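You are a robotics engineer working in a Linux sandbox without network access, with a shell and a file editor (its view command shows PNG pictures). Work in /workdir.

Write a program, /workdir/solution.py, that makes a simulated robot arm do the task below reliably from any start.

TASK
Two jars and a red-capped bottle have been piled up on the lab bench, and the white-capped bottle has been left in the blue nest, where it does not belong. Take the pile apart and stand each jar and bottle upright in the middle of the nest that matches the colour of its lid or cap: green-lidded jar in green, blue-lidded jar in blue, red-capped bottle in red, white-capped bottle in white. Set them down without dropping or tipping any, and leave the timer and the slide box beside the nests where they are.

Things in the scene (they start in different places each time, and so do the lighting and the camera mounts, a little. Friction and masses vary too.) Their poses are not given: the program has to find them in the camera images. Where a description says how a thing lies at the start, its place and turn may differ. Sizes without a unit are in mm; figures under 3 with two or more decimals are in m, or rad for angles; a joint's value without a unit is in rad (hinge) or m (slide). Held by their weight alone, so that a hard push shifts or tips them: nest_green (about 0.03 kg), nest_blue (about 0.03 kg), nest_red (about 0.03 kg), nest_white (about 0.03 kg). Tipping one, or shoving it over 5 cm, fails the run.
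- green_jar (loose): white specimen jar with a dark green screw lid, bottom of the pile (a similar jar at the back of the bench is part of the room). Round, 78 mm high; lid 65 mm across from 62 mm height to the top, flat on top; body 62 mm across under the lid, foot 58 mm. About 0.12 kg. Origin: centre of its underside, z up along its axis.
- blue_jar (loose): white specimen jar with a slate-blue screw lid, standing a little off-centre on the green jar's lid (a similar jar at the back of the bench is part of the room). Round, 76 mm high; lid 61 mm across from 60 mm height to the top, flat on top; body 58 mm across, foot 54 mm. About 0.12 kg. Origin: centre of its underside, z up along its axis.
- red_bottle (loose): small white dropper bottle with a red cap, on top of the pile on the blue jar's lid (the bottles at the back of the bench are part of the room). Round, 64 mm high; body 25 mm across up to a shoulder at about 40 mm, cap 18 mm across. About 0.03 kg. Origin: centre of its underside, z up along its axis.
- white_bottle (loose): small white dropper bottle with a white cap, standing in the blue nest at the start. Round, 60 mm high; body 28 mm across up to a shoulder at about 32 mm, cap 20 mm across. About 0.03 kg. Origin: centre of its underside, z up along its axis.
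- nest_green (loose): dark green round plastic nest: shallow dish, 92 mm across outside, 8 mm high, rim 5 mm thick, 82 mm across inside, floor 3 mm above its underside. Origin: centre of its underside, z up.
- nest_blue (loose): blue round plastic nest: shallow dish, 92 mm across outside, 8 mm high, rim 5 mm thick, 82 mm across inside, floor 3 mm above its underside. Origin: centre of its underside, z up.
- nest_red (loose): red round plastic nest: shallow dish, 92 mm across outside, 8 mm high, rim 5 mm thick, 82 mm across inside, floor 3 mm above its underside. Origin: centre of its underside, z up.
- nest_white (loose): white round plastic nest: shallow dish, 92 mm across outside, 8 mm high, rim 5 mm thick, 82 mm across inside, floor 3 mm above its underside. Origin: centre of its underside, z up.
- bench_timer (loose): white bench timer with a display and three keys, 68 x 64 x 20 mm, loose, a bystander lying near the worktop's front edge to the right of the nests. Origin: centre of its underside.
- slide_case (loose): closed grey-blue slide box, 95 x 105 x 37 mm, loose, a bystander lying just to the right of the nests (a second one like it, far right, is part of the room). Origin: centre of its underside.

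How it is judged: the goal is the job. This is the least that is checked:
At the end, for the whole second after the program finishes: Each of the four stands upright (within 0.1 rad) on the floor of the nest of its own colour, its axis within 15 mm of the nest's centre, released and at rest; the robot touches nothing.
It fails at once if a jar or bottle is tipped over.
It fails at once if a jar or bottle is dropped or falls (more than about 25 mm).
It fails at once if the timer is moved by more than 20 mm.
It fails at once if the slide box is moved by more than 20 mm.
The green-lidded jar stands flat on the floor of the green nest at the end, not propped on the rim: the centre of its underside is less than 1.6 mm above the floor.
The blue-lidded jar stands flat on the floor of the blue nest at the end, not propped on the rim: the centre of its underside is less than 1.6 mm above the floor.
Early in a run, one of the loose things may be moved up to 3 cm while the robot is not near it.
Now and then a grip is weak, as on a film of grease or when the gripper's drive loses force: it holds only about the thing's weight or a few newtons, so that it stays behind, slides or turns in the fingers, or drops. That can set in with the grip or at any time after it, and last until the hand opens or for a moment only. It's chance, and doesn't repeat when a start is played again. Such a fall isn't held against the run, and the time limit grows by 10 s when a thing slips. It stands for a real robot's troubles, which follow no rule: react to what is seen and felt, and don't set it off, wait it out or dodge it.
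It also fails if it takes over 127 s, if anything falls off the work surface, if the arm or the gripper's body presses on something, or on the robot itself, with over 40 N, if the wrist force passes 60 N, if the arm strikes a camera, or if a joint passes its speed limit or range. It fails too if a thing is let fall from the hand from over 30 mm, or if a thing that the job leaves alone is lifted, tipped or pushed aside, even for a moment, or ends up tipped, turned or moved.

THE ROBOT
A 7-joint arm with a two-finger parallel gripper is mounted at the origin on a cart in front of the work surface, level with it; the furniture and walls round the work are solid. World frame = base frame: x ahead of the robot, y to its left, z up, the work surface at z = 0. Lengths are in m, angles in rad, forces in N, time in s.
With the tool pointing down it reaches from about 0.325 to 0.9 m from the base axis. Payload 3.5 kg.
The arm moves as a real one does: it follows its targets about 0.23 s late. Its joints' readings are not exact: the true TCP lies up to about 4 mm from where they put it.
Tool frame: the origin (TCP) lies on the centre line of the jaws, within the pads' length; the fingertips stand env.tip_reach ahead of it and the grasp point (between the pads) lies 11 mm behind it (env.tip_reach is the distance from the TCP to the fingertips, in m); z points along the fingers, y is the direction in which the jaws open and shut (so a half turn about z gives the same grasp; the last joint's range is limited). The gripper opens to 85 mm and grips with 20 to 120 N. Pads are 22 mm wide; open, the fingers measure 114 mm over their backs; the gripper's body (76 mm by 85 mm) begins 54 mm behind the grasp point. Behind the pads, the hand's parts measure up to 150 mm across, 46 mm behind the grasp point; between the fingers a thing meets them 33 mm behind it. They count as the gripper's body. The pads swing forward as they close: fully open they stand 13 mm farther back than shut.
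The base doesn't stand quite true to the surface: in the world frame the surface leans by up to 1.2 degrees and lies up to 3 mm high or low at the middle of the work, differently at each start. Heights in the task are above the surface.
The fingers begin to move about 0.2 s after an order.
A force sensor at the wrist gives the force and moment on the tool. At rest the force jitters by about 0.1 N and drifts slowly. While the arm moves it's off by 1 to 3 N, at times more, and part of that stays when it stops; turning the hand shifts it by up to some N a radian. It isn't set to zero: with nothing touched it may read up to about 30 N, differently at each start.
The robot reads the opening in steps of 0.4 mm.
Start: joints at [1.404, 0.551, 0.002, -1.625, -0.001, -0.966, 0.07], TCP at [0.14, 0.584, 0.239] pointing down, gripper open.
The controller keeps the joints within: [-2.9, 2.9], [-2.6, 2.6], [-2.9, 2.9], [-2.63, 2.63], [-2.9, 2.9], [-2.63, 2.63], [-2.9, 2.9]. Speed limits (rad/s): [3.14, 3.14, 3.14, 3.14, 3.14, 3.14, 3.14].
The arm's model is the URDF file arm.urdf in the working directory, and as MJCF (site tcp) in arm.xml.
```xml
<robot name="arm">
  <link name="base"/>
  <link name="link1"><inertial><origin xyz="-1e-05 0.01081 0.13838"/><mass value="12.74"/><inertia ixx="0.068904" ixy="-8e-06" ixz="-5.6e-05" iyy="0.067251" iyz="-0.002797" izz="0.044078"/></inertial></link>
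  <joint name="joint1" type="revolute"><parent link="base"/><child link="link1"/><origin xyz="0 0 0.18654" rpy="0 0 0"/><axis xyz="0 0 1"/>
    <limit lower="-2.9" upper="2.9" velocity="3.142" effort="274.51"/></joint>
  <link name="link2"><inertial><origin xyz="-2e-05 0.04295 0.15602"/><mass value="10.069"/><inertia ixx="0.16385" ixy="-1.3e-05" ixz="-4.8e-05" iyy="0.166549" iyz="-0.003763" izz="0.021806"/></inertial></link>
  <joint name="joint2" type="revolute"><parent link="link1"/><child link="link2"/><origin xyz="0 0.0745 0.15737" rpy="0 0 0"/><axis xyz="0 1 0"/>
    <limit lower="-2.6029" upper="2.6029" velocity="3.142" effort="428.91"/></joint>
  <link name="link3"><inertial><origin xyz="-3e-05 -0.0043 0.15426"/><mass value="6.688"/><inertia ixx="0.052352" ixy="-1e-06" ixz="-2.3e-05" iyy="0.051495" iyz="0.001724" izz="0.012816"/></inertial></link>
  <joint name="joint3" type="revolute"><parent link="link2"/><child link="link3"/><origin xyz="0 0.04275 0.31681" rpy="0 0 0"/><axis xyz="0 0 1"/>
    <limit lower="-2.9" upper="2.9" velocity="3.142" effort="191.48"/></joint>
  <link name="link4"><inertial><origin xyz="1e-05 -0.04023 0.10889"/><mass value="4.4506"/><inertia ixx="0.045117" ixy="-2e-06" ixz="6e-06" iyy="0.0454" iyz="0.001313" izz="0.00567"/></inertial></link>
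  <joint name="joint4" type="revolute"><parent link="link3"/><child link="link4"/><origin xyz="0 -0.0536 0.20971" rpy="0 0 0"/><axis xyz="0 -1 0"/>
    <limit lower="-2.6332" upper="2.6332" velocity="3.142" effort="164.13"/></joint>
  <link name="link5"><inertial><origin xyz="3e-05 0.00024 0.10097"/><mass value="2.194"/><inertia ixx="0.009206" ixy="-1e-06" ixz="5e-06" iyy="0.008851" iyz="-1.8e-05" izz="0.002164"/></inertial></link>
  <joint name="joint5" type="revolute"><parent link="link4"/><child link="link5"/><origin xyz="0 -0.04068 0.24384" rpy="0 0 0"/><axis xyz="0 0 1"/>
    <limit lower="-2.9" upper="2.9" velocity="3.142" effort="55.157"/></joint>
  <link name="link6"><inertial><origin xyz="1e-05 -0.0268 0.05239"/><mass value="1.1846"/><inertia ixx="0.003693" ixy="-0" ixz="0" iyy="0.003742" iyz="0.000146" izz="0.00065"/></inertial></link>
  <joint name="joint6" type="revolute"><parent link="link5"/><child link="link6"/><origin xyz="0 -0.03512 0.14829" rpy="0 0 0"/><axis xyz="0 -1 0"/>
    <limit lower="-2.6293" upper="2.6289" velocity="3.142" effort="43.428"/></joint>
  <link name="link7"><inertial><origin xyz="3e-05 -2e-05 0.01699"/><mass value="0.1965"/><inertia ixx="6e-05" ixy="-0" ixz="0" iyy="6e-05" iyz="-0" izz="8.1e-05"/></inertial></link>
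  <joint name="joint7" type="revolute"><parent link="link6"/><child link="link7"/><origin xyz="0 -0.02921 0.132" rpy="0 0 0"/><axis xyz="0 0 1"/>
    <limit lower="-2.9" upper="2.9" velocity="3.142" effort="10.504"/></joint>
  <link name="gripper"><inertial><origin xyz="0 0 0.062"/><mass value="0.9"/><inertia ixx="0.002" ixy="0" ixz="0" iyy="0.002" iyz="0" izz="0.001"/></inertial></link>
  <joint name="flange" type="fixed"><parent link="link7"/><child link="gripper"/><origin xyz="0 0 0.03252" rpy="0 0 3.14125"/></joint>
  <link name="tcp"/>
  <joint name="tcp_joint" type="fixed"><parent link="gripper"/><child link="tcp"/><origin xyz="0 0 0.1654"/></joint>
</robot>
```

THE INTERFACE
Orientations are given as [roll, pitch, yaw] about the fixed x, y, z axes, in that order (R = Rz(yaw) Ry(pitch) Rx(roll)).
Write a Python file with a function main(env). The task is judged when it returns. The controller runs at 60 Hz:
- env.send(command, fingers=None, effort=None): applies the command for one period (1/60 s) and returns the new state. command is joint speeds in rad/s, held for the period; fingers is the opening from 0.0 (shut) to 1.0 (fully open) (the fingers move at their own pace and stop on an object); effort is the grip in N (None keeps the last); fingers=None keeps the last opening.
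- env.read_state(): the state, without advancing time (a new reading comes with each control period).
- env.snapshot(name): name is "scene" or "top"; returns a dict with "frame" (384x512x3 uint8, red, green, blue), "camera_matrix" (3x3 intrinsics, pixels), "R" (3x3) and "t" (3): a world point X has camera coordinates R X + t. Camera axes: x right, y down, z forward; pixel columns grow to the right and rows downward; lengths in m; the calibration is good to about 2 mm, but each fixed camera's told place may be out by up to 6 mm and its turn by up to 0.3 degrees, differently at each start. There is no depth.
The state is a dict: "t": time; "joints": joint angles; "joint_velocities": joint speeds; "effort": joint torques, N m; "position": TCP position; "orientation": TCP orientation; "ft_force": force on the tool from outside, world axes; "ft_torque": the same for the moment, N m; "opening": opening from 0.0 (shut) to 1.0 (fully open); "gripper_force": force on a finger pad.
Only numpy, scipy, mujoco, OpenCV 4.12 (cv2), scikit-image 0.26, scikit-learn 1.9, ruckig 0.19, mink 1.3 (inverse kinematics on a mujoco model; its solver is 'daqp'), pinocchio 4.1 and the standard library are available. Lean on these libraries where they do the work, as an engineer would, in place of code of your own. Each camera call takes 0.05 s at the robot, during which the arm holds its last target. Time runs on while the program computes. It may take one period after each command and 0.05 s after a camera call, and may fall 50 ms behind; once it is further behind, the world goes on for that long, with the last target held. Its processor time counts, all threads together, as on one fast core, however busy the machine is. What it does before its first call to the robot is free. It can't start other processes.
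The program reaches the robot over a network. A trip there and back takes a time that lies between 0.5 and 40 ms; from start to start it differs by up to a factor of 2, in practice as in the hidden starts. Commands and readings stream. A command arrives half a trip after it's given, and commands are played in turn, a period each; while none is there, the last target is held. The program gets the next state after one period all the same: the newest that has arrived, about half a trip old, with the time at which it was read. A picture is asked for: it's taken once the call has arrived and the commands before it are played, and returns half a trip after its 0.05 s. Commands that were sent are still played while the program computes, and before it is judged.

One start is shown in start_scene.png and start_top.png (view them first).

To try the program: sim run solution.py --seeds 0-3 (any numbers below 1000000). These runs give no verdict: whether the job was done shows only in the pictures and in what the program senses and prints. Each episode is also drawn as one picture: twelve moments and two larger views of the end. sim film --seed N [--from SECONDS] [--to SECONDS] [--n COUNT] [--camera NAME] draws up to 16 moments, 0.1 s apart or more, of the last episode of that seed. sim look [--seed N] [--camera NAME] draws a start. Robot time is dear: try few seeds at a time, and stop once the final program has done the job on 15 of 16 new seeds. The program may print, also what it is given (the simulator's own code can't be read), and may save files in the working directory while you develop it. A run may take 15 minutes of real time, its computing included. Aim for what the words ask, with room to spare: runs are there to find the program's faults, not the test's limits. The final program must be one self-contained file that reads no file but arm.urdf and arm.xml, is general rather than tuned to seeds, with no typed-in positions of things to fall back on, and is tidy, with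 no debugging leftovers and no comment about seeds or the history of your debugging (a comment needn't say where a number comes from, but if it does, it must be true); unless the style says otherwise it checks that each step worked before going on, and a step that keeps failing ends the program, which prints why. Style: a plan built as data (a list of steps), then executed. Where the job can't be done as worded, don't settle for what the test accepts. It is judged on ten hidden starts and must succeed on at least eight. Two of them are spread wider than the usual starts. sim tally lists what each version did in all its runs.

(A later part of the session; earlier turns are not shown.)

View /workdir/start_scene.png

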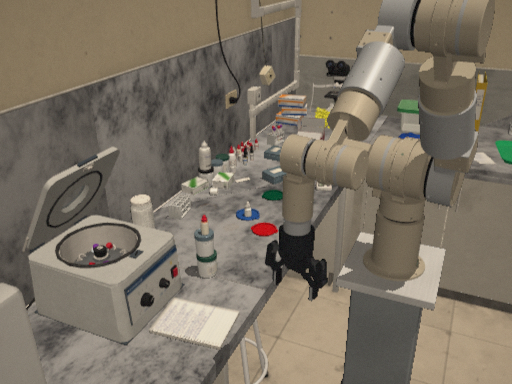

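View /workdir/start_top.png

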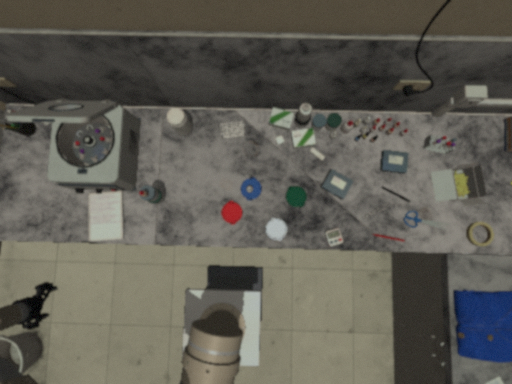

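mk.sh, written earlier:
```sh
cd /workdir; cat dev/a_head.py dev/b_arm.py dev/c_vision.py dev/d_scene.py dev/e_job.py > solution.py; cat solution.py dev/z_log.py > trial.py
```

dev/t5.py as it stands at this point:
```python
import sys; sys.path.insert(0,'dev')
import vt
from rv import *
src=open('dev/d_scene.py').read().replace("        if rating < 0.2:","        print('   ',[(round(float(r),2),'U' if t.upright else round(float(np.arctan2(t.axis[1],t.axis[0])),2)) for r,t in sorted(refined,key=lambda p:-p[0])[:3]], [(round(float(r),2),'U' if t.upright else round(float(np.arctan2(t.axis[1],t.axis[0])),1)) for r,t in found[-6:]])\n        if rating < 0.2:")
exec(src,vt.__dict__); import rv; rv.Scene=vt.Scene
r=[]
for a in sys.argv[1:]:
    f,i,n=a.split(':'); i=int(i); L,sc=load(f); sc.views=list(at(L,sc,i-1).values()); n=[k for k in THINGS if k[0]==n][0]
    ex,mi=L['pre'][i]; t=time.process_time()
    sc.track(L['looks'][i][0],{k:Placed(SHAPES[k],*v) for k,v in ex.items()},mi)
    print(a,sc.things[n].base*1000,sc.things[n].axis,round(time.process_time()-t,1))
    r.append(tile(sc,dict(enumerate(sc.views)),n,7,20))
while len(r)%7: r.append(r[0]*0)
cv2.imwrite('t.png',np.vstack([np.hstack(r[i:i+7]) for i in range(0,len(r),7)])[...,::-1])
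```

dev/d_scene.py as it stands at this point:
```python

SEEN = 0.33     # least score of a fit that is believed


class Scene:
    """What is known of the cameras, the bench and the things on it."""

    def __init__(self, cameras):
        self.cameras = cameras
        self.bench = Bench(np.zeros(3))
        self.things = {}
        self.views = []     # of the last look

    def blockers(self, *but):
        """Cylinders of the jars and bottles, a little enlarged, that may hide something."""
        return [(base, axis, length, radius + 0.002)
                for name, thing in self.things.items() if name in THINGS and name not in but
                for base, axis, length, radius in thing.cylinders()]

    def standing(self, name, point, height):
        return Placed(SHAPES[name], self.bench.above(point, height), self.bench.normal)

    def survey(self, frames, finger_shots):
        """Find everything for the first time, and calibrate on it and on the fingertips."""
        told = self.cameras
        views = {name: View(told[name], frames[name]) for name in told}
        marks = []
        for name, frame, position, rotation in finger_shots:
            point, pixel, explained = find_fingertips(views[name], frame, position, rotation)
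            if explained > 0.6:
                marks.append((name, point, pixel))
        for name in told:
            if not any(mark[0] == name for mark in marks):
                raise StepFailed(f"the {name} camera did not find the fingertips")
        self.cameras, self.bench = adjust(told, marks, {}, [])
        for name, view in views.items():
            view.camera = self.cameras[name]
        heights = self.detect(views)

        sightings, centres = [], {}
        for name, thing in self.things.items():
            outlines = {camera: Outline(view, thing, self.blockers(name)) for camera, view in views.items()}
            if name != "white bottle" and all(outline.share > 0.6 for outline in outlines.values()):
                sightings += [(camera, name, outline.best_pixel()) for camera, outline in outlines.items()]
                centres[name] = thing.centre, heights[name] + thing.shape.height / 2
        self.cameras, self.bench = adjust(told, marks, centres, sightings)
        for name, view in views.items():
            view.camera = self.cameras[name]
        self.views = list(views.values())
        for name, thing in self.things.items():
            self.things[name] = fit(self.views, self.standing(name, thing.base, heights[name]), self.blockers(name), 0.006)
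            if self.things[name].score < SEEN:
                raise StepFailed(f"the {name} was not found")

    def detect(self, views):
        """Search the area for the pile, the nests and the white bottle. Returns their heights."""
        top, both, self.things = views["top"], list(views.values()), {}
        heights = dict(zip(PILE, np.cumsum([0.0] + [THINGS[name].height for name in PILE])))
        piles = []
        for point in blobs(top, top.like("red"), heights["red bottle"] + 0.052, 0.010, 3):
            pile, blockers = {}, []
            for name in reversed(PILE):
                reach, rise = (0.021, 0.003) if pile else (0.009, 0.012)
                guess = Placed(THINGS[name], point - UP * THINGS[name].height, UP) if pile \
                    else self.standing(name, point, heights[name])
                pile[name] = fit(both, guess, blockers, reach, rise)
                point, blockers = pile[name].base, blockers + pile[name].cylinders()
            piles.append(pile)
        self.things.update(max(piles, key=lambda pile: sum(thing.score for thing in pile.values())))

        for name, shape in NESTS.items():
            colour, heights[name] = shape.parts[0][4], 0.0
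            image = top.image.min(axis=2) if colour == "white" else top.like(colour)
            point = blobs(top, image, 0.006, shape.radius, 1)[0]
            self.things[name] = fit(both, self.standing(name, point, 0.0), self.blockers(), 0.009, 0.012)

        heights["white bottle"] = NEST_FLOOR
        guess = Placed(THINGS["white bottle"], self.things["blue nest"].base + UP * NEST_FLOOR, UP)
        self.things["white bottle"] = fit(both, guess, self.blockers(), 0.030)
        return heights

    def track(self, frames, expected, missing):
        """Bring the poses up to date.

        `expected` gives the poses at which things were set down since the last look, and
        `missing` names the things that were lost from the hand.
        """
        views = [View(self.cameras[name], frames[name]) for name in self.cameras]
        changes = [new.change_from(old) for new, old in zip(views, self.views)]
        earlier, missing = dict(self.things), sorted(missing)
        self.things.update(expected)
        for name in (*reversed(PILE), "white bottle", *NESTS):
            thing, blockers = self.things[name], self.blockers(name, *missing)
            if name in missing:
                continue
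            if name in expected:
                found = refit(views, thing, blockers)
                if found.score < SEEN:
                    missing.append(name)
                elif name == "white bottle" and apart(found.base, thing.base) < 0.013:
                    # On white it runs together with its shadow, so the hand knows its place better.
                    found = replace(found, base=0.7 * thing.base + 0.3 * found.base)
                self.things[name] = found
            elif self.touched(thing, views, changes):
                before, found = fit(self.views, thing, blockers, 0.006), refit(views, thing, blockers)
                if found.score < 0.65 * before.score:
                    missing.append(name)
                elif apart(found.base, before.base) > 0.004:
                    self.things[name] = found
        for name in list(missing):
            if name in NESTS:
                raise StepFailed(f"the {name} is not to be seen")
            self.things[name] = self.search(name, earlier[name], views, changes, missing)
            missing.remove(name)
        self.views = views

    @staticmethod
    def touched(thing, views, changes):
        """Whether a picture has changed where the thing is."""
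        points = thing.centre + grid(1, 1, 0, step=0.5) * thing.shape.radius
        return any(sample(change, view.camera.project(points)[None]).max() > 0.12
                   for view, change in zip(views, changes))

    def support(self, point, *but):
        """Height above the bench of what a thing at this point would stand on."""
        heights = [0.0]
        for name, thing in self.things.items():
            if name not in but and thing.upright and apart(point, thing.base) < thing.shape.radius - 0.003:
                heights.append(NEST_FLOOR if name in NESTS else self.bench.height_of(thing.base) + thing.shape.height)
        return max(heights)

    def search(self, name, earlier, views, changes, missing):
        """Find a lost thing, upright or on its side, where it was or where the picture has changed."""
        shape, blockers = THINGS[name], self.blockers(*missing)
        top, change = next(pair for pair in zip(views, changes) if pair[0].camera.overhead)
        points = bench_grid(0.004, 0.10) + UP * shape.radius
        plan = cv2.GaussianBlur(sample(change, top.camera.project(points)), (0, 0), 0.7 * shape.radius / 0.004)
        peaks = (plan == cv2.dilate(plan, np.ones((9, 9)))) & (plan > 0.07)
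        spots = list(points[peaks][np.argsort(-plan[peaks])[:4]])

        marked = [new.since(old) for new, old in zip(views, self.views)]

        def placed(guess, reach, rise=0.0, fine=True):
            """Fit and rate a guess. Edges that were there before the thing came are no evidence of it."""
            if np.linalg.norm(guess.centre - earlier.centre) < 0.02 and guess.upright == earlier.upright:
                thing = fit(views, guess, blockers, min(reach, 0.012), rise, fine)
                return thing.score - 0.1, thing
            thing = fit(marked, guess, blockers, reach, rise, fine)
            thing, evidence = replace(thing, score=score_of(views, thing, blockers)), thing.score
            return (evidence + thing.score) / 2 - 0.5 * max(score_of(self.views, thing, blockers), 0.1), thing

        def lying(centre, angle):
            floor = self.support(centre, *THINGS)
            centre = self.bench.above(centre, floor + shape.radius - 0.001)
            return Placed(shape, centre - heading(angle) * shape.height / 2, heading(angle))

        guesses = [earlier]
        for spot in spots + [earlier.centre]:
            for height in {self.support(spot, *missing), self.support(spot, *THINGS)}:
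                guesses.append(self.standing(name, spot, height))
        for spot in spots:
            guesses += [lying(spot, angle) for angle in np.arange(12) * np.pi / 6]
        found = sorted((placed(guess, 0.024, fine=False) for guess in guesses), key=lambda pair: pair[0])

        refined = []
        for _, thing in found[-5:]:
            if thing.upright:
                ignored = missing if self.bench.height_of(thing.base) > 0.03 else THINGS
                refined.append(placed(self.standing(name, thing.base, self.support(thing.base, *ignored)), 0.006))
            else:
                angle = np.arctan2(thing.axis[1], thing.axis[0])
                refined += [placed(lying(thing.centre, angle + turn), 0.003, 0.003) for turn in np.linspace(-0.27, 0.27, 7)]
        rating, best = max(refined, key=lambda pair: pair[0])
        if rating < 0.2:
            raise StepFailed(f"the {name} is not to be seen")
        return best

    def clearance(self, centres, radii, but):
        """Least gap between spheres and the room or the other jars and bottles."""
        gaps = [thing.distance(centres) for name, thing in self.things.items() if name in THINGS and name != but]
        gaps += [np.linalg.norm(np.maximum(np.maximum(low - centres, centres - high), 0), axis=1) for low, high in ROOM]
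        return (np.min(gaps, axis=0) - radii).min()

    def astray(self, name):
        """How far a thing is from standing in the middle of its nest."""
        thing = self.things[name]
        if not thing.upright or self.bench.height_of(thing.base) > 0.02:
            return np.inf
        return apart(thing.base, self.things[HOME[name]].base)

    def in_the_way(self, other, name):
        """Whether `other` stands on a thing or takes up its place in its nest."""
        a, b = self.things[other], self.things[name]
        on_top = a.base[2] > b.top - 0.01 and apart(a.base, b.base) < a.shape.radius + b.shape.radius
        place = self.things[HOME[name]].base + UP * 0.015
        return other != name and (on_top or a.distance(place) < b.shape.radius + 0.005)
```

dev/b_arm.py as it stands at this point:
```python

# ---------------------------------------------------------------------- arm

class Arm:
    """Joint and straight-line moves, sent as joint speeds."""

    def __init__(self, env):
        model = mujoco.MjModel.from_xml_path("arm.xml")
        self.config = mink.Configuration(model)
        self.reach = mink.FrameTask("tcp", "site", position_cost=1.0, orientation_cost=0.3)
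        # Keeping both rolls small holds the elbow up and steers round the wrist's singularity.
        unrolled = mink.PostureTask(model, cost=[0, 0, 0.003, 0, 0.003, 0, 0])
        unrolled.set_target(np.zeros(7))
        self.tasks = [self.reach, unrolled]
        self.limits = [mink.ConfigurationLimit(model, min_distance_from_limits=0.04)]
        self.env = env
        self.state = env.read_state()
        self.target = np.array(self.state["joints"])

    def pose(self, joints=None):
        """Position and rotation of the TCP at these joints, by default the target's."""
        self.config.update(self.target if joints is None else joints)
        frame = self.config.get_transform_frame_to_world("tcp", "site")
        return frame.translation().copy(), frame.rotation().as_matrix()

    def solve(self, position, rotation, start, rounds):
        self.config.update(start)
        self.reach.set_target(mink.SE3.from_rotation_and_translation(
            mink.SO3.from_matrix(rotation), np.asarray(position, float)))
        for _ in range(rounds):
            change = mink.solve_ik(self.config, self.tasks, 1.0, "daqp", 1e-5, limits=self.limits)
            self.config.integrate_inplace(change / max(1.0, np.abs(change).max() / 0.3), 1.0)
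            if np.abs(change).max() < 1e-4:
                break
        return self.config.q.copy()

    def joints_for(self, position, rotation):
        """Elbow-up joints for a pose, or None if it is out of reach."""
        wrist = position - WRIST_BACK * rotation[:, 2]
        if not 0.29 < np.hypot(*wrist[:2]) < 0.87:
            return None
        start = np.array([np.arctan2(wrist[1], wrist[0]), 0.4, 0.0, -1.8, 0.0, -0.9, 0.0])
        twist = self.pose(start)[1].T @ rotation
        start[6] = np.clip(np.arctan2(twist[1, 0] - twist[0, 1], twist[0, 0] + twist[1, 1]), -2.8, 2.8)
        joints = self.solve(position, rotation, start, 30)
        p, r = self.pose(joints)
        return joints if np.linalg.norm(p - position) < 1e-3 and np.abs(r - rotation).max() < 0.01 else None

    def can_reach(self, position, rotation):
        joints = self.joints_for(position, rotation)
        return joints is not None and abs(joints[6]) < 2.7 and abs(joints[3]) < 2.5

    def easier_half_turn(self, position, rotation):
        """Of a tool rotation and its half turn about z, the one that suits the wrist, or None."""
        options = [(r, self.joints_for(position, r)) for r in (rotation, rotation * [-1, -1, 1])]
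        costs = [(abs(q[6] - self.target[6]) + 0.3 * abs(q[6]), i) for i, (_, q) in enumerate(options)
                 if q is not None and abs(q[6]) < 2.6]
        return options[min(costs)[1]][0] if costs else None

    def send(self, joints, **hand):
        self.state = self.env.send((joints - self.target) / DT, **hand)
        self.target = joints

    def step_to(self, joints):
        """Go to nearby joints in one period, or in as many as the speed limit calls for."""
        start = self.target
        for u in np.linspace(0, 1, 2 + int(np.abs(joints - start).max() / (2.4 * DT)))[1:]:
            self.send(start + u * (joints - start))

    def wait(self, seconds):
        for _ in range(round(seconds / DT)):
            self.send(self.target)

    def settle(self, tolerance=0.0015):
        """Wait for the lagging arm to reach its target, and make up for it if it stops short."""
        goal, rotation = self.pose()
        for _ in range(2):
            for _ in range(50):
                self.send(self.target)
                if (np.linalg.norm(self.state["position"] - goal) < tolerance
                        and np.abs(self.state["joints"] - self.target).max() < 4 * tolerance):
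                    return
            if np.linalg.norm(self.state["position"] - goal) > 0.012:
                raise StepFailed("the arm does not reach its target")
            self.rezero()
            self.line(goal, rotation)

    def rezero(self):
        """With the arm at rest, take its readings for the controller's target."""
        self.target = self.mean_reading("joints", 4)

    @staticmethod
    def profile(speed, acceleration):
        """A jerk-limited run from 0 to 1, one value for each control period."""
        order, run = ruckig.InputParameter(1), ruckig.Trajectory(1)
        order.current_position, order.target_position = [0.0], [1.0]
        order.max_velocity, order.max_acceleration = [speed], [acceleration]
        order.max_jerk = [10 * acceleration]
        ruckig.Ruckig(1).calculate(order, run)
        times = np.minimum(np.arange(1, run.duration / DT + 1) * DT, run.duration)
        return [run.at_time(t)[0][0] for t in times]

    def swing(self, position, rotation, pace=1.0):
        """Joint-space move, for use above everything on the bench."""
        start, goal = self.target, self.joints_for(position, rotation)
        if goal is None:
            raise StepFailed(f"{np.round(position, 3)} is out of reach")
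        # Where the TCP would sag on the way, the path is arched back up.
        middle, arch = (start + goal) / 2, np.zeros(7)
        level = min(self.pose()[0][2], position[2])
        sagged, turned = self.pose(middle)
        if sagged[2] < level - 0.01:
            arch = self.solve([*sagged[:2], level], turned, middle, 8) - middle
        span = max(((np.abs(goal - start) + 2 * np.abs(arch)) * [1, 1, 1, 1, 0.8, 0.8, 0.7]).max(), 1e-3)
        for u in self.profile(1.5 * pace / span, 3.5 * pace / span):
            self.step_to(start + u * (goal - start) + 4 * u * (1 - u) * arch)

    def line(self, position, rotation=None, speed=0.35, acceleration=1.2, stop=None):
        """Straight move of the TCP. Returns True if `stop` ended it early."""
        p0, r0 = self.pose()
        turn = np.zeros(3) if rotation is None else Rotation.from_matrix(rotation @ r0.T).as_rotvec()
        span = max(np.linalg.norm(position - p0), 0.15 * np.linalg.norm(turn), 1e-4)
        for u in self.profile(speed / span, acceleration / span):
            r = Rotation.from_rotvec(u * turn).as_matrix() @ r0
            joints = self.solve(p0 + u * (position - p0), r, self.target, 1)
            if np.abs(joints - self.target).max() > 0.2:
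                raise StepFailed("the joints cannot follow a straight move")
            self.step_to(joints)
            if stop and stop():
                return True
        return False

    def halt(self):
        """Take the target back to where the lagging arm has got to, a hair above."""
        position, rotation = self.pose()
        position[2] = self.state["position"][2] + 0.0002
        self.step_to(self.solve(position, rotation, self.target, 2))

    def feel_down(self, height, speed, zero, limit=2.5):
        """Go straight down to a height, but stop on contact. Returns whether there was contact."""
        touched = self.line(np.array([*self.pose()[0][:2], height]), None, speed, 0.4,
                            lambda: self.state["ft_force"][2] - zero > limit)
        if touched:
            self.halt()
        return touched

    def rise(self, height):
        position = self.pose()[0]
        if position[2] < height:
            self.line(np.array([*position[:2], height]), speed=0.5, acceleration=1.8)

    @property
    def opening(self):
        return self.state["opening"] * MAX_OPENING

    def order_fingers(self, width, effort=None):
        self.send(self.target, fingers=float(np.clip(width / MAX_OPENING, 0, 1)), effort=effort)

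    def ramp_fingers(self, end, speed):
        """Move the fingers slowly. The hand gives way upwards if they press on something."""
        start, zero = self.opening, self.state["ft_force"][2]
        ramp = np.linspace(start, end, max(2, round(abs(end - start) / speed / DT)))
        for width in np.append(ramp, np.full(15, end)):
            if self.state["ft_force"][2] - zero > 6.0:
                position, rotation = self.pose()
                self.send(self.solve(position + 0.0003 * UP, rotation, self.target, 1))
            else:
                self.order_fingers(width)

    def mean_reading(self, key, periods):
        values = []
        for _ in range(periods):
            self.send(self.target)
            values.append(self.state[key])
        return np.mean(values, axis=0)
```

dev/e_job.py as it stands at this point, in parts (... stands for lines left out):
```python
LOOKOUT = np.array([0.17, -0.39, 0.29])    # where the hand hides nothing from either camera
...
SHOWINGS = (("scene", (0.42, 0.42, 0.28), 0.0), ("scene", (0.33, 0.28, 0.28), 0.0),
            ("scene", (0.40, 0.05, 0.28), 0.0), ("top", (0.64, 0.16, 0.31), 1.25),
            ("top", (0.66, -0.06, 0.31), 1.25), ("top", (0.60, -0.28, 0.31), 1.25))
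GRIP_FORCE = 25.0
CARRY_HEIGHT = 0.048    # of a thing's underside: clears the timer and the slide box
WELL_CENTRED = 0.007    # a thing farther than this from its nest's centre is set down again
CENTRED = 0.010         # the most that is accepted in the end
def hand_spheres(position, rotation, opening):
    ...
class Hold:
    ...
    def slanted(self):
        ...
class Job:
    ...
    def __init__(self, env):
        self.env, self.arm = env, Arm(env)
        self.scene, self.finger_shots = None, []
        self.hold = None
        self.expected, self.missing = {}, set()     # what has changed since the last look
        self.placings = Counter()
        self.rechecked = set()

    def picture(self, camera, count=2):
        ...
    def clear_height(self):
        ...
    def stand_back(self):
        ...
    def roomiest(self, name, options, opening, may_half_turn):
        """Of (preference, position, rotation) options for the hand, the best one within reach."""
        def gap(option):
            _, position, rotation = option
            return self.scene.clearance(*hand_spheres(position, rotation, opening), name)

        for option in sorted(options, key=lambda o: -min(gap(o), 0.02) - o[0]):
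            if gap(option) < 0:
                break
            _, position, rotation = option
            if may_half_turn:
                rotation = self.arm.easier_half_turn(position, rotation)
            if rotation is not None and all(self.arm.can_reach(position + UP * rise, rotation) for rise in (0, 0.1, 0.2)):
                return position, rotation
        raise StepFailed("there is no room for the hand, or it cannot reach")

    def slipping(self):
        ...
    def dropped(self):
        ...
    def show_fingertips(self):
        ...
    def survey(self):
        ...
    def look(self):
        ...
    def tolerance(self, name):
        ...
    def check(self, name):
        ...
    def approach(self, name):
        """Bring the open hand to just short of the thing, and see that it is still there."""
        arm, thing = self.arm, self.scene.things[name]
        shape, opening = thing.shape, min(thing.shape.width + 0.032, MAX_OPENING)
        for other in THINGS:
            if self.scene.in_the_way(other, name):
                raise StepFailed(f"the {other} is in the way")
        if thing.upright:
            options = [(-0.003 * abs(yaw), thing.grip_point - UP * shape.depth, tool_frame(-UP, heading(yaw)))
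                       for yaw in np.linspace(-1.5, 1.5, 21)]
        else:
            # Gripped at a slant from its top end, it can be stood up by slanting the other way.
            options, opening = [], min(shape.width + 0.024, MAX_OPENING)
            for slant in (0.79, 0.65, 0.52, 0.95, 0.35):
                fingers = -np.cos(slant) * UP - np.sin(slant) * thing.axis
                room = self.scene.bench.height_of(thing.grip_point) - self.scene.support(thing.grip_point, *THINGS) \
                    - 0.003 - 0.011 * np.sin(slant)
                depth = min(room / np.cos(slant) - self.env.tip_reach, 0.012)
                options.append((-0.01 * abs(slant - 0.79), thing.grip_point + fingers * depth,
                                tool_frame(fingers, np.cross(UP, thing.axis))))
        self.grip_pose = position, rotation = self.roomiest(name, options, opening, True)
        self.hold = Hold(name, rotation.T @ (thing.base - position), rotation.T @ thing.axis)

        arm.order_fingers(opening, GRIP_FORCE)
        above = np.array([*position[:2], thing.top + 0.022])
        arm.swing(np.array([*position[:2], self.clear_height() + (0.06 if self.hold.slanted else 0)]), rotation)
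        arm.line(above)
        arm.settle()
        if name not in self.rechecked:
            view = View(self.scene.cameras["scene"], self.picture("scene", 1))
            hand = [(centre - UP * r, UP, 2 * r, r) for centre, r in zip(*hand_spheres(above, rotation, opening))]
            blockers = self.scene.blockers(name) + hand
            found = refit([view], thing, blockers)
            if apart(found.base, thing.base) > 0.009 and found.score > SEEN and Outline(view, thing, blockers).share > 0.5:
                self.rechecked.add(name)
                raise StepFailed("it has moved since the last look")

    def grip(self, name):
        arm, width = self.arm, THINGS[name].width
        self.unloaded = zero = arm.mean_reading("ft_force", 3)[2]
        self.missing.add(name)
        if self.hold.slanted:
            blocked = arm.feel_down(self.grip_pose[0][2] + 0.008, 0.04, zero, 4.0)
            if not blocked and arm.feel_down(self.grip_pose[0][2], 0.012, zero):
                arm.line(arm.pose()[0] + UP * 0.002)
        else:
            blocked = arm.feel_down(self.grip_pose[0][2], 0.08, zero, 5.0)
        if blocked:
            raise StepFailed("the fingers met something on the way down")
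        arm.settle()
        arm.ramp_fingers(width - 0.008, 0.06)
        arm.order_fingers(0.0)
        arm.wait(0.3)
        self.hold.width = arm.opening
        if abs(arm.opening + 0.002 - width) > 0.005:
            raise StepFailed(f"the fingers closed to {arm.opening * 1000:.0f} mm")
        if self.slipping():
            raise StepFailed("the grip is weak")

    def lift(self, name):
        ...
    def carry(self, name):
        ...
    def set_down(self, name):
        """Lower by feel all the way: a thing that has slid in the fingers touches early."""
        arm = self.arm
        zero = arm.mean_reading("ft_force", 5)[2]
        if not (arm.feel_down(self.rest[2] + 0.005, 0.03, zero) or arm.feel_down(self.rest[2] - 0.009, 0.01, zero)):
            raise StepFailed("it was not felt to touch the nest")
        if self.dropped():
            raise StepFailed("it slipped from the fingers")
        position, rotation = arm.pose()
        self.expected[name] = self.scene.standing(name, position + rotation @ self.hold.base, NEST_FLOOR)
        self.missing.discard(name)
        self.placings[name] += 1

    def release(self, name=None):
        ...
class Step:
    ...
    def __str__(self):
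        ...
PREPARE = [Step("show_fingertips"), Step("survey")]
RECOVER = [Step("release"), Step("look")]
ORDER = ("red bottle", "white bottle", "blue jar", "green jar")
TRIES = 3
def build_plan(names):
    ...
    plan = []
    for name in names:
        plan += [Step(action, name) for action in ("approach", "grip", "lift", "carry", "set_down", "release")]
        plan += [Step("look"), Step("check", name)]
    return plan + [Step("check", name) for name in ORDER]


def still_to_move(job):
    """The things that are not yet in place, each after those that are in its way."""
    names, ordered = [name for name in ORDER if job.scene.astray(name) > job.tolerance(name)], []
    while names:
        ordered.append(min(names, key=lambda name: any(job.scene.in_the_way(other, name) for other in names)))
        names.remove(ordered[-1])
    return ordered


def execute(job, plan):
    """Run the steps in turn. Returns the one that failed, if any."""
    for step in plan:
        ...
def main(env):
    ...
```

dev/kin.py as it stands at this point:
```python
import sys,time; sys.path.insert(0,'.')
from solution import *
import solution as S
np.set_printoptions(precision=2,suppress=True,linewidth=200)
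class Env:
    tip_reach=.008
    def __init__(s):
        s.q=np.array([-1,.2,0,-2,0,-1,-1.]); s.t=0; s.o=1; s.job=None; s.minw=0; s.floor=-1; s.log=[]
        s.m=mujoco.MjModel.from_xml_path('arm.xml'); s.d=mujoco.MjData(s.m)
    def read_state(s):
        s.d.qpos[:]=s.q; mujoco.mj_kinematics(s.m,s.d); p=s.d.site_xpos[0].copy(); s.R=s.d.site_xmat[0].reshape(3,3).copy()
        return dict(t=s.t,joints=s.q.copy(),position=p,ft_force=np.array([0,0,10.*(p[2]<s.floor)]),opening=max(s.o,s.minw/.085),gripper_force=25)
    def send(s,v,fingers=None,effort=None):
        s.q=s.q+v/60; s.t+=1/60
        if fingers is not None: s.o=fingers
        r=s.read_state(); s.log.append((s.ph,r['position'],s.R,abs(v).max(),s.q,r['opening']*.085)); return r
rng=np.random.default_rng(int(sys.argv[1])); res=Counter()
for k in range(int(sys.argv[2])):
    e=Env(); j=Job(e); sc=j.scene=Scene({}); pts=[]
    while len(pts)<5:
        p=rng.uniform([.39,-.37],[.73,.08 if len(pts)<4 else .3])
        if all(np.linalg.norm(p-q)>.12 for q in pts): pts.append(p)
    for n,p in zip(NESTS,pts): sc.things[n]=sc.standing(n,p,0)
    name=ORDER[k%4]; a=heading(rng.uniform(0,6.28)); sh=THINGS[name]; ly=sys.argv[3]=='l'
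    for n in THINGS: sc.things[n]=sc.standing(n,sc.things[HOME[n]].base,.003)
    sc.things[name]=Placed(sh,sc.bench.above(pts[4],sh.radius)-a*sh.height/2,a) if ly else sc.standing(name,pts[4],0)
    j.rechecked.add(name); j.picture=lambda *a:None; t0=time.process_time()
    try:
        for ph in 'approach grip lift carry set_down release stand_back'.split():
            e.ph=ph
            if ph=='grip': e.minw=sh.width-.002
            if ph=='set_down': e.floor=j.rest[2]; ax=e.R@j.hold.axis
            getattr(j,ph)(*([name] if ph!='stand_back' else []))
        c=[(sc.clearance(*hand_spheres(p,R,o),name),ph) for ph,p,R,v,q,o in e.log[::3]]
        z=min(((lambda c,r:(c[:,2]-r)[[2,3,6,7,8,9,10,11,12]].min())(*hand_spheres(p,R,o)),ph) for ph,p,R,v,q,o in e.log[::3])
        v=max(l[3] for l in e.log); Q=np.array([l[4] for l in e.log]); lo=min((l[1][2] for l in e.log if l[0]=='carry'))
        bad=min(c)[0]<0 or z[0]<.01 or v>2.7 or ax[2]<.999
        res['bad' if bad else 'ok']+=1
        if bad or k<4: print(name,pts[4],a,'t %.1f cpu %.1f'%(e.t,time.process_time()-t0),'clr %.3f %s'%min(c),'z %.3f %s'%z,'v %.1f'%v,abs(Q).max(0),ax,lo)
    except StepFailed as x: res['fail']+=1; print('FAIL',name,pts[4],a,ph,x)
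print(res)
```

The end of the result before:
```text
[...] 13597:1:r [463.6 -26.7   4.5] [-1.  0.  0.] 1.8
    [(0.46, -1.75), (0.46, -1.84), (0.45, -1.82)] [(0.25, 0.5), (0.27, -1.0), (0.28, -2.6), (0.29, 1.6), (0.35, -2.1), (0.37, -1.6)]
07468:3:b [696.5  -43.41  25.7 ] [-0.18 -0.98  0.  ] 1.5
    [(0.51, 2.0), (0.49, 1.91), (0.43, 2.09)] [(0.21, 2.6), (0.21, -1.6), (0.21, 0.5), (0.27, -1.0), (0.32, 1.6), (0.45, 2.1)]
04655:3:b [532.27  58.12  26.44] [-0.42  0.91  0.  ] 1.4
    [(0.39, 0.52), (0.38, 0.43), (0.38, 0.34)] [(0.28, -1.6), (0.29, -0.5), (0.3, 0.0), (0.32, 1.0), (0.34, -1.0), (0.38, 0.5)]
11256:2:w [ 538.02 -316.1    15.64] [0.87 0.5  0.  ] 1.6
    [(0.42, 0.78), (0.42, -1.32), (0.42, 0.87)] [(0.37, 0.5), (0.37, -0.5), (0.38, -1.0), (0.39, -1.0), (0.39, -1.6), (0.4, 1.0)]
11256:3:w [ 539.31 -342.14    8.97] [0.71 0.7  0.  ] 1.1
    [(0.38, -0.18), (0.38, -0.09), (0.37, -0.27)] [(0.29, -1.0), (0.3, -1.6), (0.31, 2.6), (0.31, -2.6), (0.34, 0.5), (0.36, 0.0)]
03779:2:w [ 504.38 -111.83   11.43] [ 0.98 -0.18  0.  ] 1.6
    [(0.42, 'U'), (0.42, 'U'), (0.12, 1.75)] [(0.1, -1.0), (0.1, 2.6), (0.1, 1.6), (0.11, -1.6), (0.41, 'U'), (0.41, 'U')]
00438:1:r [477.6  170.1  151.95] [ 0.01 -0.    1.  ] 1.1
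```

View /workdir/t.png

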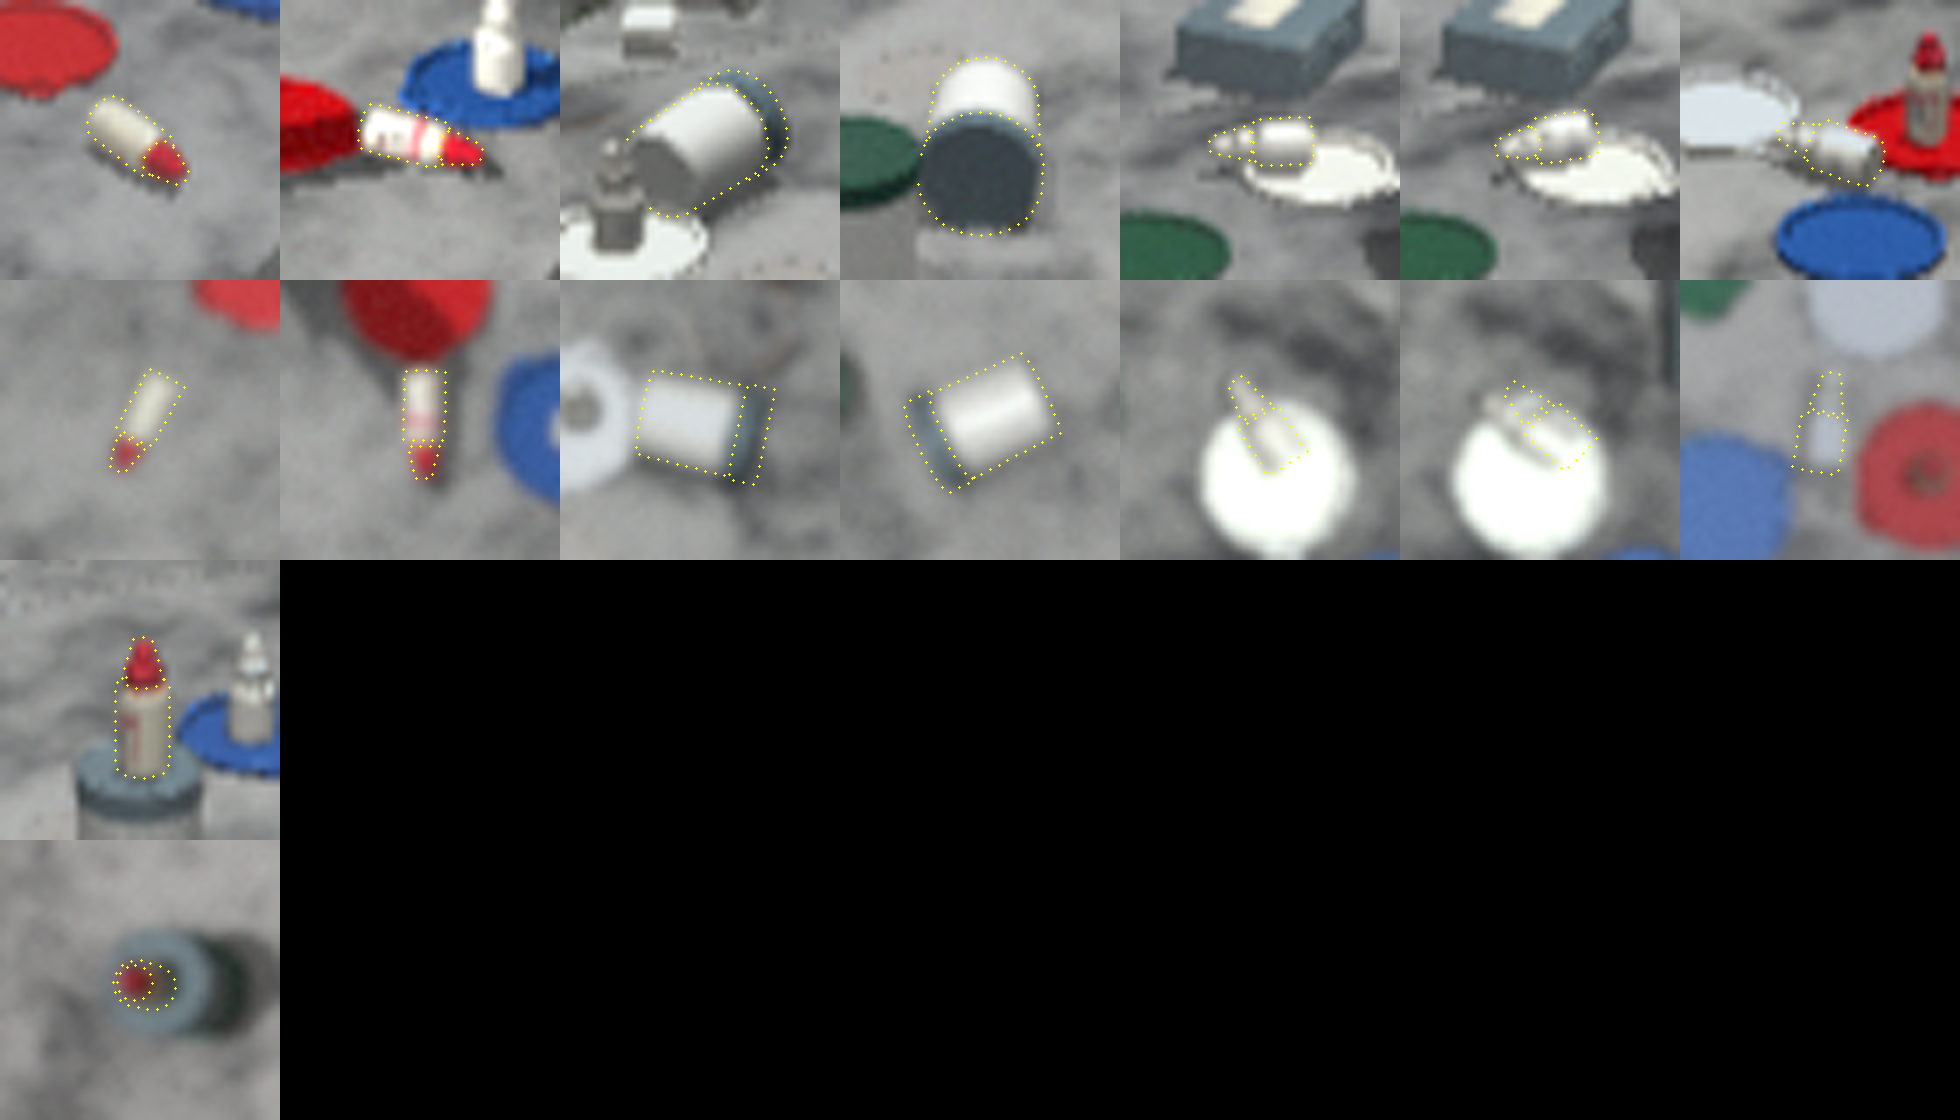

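```bash
cd /workdir; python3 - <<'E'
def rep(a,b):
    global s
    assert a in s,a
    s=s.replace(a,b)
p='dev/d_scene.py'; s=open(p).read()
rep('''            thing = fit(marked, guess, blockers, reach, rise, fine)
            thing, evidence = replace(thing, score=score_of(views, thing, blockers)), thing.score
            return (evidence + thing.score) / 2 - 0.5 * max(score_of(self.views, thing, blockers), 0.1), thing
''','''            thing = fit(marked + views if fine else marked, guess, blockers, reach, rise, fine)
            return thing.score - 0.5 * max(score_of(self.views, thing, blockers), 0.1), thing
''')
rep('''        return (np.min(gaps, axis=0) - radii).min()''','''        return (np.min(gaps, axis=0) - radii).min()''')
open(p,'w').write(s)
p='dev/b_arm.py'; s=open(p).read()
rep("cost=[0, 0, 0.003, 0, 0.003, 0, 0]","cost=[0, 0, 0.004, 0, 0.002, 0, 0]")
rep('''    def can_reach(self, position, rotation):
''','''    def can_reach(self, position, rotation):
        """Whether a pose leaves the elbow high and the joints clear of their limits."""
''')
rep("abs(joints[6]) < 2.7 and abs(joints[3]) < 2.5","joints[1] < 1.4 and abs(joints[3]) < 2.5 and abs(joints[6]) < 2.7")
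rep('''    def feel_down(self, height, speed, zero, limit=2.5):
        """Go straight down to a height, but stop on contact. Returns whether there was contact."""
        touched = self.line(np.array([*self.pose()[0][:2], height]), None, speed, 0.4,
                            lambda: self.state["ft_force"][2] - zero > limit)
        if touched:
            self.halt()
        return touched
''','''    def feel_down(self, height, speed, zero, limit=2.5, stop=lambda: False):
        """Go straight down to a height, but halt on contact or `stop`. Returns whether it halted."""
        halted = self.line(np.array([*self.pose()[0][:2], height]), None, speed, 0.4,
                           lambda: self.state["ft_force"][2] - zero > limit or stop())
        if halted:
            self.halt()
        return halted
''')
open(p,'w').write(s)
p='dev/e_job.py'; s=open(p).read()
rep('''        if not (arm.feel_down(self.rest[2] + 0.005, 0.03, zero) or arm.feel_down(self.rest[2] - 0.009, 0.01, zero)):
''','''        stages = (self.rest[2] + 0.005, 0.03), (self.rest[2] - 0.009, 0.01)
        if not any(arm.feel_down(height, speed, zero, stop=self.dropped) for height, speed in stages):
''')
rep('''        self.missing.add(name)
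''','''        self.missing.add(name)
        self.rechecked.discard(name)
''')
rep('''def still_to_move(job):
    """The things that are not yet in place, each after those that are in its way."""
    names, ordered = [name for name in ORDER if job.scene.astray(name) > job.tolerance(name)], []
    while names:
        ordered.append(min(names, key=lambda name: any(job.scene.in_the_way(other, name) for other in names)))
''','''def still_to_move(job):
    """The things not yet in place: each after those in its way, and last if it is hemmed in."""
    names, ordered = [name for name in ORDER if job.scene.astray(name) > job.tolerance(name)], []
    while names:
        ordered.append(min(names, key=lambda name: (any(job.scene.in_the_way(other, name) for other in names),
                                                    name in job.hemmed_in)))
''')
rep('''        self.rechecked = set()
''','''        self.rechecked, self.hemmed_in = set(), set()
''')
rep('''        raise StepFailed("there is no room''','''        self.hemmed_in.add(name)
        raise StepFailed("there is no room''')
rep('''            return self.scene.clearance(*hand_spheres(position, rotation, opening), name)
''','''            centres, radii = hand_spheres(position, rotation, opening)
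            above_bench = min(self.scene.bench.height_of(c) - r for c, r in zip(centres, radii) if r > 0.02)
            return min(self.scene.clearance(centres, radii, name), above_bench - 0.008)
''')
rep("(0.79, 0.65, 0.52, 0.95, 0.35):","(0.79, 0.65, 0.52, 0.95) + ((0.35, 0.2) if \"jar\" in name else ()):")
open(p,'w').write(s)
p='dev/kin.py'; s=open(p).read()
rep("or ax[2]<.999","or ax[2]<.999 or Q[:,1].max()>1.5"); open(p,'w').write(s)
E
sh mk.sh; export OMP_NUM_THREADS=1; python3 dev/kin.py 0 120 l | tail -n +5 & python3 dev/kin.py 2 120 l > /tmp/u.txt & python3 dev/kin.py 3 100 u >/tmp/v.txt &  python3 dev/t5.py 07468:3:b 04655:3:b 11256:2:w 11256:3:w 03779:2:w >/tmp/w.txt; wait; tail -n +5 /tmp/u.txt /tmp/v.txt; cat /tmp/w.txt
```

```text
FAIL red bottle [0.71 0.28] [1.   0.09 0.  ] approach there is no room for the hand, or it cannot reach
FAIL white bottle [ 0.41 -0.11] [-0.9   0.43  0.  ] approach there is no room for the hand, or it cannot reach
white bottle [0.55 0.24] [ 0.1 -1.   0. ] t 16.8 cpu 0.8 clr 0.115 set_down z 0.030 grip v 2.4 [1.06 1.12 1.12 2.59 1.91 1.67 2.86] [0.07 0.02 1.  ] 0.056461801188523814
FAIL white bottle [ 0.71 -0.31] [1.   0.03 0.  ] approach there is no room for the hand, or it cannot reach
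FAIL white bottle [0.55 0.3 ] [ 0.16 -0.99  0.  ] carry the joints cannot follow a straight move
FAIL white bottle [ 0.66 -0.15] [0.03 1.   0.  ] carry there is no room for the hand, or it cannot reach
FAIL red bottle [0.67 0.23] [0.15 0.99 0.  ] approach there is no room for the hand, or it cannot reach
FAIL blue jar [0.54 0.17] [ 0.5  -0.87  0.  ] carry the joints cannot follow a straight move
FAIL blue jar [ 0.41 -0.34] [-0.95 -0.32  0.  ] carry there is no room for the hand, or it cannot reach
FAIL red bottle [0.69 0.27] [0.98 0.21 0.  ] approach there is no room for the hand, or it cannot reach
FAIL white bottle [0.51 0.27] [0.52 0.86 0.  ] approach there is no room for the hand, or it cannot reach
FAIL green jar [0.4  0.05] [-0.95 -0.32  0.  ] approach there is no room for the hand, or it cannot reach
FAIL red bottle [0.55 0.15] [-0.28 -0.96  0.  ] carry the joints cannot follow a straight move
FAIL red bottle [0.57 0.27] [0.73 0.68 0.  ] approach there is no room for the hand, or it cannot reach
FAIL blue jar [ 0.54 -0.15] [-0.18  0.98  0.  ] carry the joints cannot follow a straight move
FAIL red bottle [0.59 0.29] [-0.27 -0.96  0.  ] carry the joints cannot follow a straight move
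blue jar [0.46 0.24] [0.74 0.67 0.  ] t 16.5 cpu 0.7 clr -0.002 release z 0.044 grip v 2.1 [1.06 1.31 0.16 2.01 0.84 1.64 2.66] [ 0. -0.  1.] 0.05923680431339398
FAIL green jar [0.65 0.22] [-0.32  0.95  0.  ] carry there is no room for the hand, or it cannot reach
FAIL white bottle [0.6  0.08] [-0.43  0.9   0.  ] carry the joints cannot follow a straight move
green jar [ 0.69 -0.31] [ 0.98 -0.2   0.  ] t 16.4 cpu 0.6 clr -0.006 release z 0.046 set_down v 1.9 [1.06 1.39 0.22 2.01 1.12 1.72 2.68] [ 0. -0.  1.] 0.0607484610511935
FAIL white bottle [ 0.55 -0.35] [0.6 0.8 0. ] carry the joints cannot follow a straight move
FAIL blue jar [ 0.52 -0.03] [0.01 1.   0.  ] carry there is no room for the hand, or it cannot reach
FAIL red bottle [0.68 0.08] [-0.6  0.8  0. ] carry there is no room for the hand, or it cannot reach
FAIL green jar [ 0.54 -0.  ] [-0.14  0.99  0.  ] carry the joints cannot follow a straight move
FAIL red bottle [ 0.45 -0.2 ] [ 0.53 -0.85  0.  ] carry there is no room for the hand, or it cannot reach
FAIL red bottle [0.42 0.24] [1.   0.05 0.  ] carry the joints cannot follow a straight move
FAIL white bottle [0.64 0.27] [0.94 0.33 0.  ] carry there is no room for the hand, or it cannot reach
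Counter({'ok': 92, 'fail': 25, 'bad': 3})
==> /tmp/u.txt <==
red bottle [ 0.61 -0.13] [-0.33 -0.95  0.  ] t 17.7 cpu 0.5 clr 0.049 grip z 0.030 grip v 2.2 [1.06 1.03 0.82 2.59 1.76 1.27 2.86] [0.2  0.06 0.98] 0.05645712096699655
FAIL white bottle [0.64 0.28] [-0.11  0.99  0.  ] approach there is no room for the hand, or it cannot reach
FAIL green jar [0.49 0.28] [-0.56  0.83  0.  ] carry the joints cannot follow a straight move
FAIL blue jar [0.45 0.15] [-0.21 -0.98  0.  ] carry there is no room for the hand, or it cannot reach
FAIL red bottle [0.39 0.24] [0.09 1.   0.  ] carry the joints cannot follow a straight move
FAIL blue jar [0.46 0.19] [-0.69  0.72  0.  ] carry there is no room for the hand, or it cannot reach
FAIL white bottle [ 0.71 -0.03] [0.91 0.41 0.  ] approach there is no room for the hand, or it cannot reach
FAIL white bottle [ 0.58 -0.02] [-0.36  0.93  0.  ] carry the joints cannot follow a straight move
FAIL blue jar [0.47 0.1 ] [ 1.   -0.09  0.  ] carry the joints cannot follow a straight move
FAIL blue jar [0.63 0.09] [-0.09 -1.    0.  ] carry the joints cannot follow a straight move
FAIL white bottle [0.69 0.05] [0.91 0.42 0.  ] carry there is no room for the hand, or it cannot reach
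FAIL green jar [0.4  0.26] [ 1.   -0.08  0.  ] carry the joints cannot follow a straight move
FAIL white bottle [0.57 0.26] [0.39 0.92 0.  ] approach there is no room for the hand, or it cannot reach
FAIL blue jar [0.5  0.24] [-0.14 -0.99  0.  ] carry the joints cannot follow a straight move
FAIL green jar [0.59 0.29] [-0.23  0.97  0.  ] approach there is no room for the hand, or it cannot reach
FAIL white bottle [0.72 0.28] [-0.87  0.49  0.  ] carry there is no room for the hand, or it cannot reach
FAIL green jar [ 0.56 -0.37] [-0.32  0.95  0.  ] release the joints cannot follow a straight move
FAIL blue jar [0.4 0.2] [ 0.91 -0.42  0.  ] carry the joints cannot follow a straight move
FAIL green jar [0.46 0.15] [-0.58 -0.82  0.  ] carry the joints cannot follow a straight move
FAIL red bottle [ 0.68 -0.36] [0.91 0.41 0.  ] approach there is no room for the hand, or it cannot reach
FAIL red bottle [ 0.65 -0.33] [0.82 0.57 0.  ] carry there is no room for the hand, or it cannot reach
FAIL white bottle [ 0.65 -0.23] [-0.87 -0.5   0.  ] carry there is no room for the hand, or it cannot reach
FAIL red bottle [0.66 0.29] [1.   0.02 0.  ] approach there is no room for the hand, or it cannot reach
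FAIL blue jar [0.41 0.1 ] [-0.38 -0.92  0.  ] carry the joints cannot follow a straight move
FAIL green jar [0.7  0.09] [-0.53 -0.85  0.  ] carry the joints cannot follow a straight move
FAIL white bottle [0.39 0.11] [-0.46 -0.89  0.  ] carry there is no room for the hand, or it cannot reach
FAIL blue jar [ 0.72 -0.2 ] [ 0.66 -0.75  0.  ] carry there is no room for the hand, or it cannot reach
FAIL green jar [0.46 0.22] [0.29 0.96 0.  ] carry there is no room for the hand, or it cannot reach
FAIL green jar [0.43 0.25] [0.57 0.82 0.  ] carry there is no room for the hand, or it cannot reach
FAIL red bottle [ 0.42 -0.14] [-0.9   0.43  0.  ] approach there is no room for the hand, or it cannot reach
FAIL green jar [0.56 0.21] [-0.18  0.98  0.  ] carry there is no room for the hand, or it cannot reach
Counter({'ok': 89, 'fail': 30, 'bad': 1})

==> /tmp/v.txt <==
Counter({'ok': 100})
    [(0.46, -1.82), (0.46, -1.75), (0.46, -1.84)] [(0.27, 1.0), (0.29, 0.5), (0.29, -2.6), (0.3, 1.6), (0.34, -1.6), (0.35, -2.1)]
07468:3:b [698.53 -41.92  27.16] [-0.25 -0.97  0.  ] 2.1
    [(0.51, 2.0), (0.49, 1.91), (0.45, 2.09)] [(0.23, 0.5), (0.23, 'U'), (0.25, -1.6), (0.28, 1.6), (0.32, -1.0), (0.42, 2.1)]
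04655:3:b [532.27  58.82  27.84] [-0.42  0.91  0.  ] 1.7
    [(0.39, 0.34), (0.39, 0.43), (0.38, 0.52)] [(0.26, -1.6), (0.27, -2.1), (0.29, -0.5), (0.32, 1.0), (0.33, -1.0), (0.37, 0.5)]
11256:2:w [ 533.45 -309.11   15.64] [0.94 0.34 0.  ] 1.7
    [(0.42, 0.78), (0.42, -1.32), (0.42, 0.87)] [(0.37, 0.5), (0.37, -0.5), (0.38, -1.0), (0.39, -1.0), (0.39, -1.6), (0.4, 1.0)]
11256:3:w [ 539.31 -342.14    8.97] [0.71 0.7  0.  ] 1.1
    [(0.38, -0.09), (0.38, -0.27), (0.38, -0.18)] [(0.26, 1.0), (0.28, -2.1), (0.29, -1.6), (0.3, 0.5), (0.31, -2.6), (0.35, 0.0)]
03779:2:w [ 506.12 -118.9     9.13] [ 1.   -0.09  0.  ] 1.7
```

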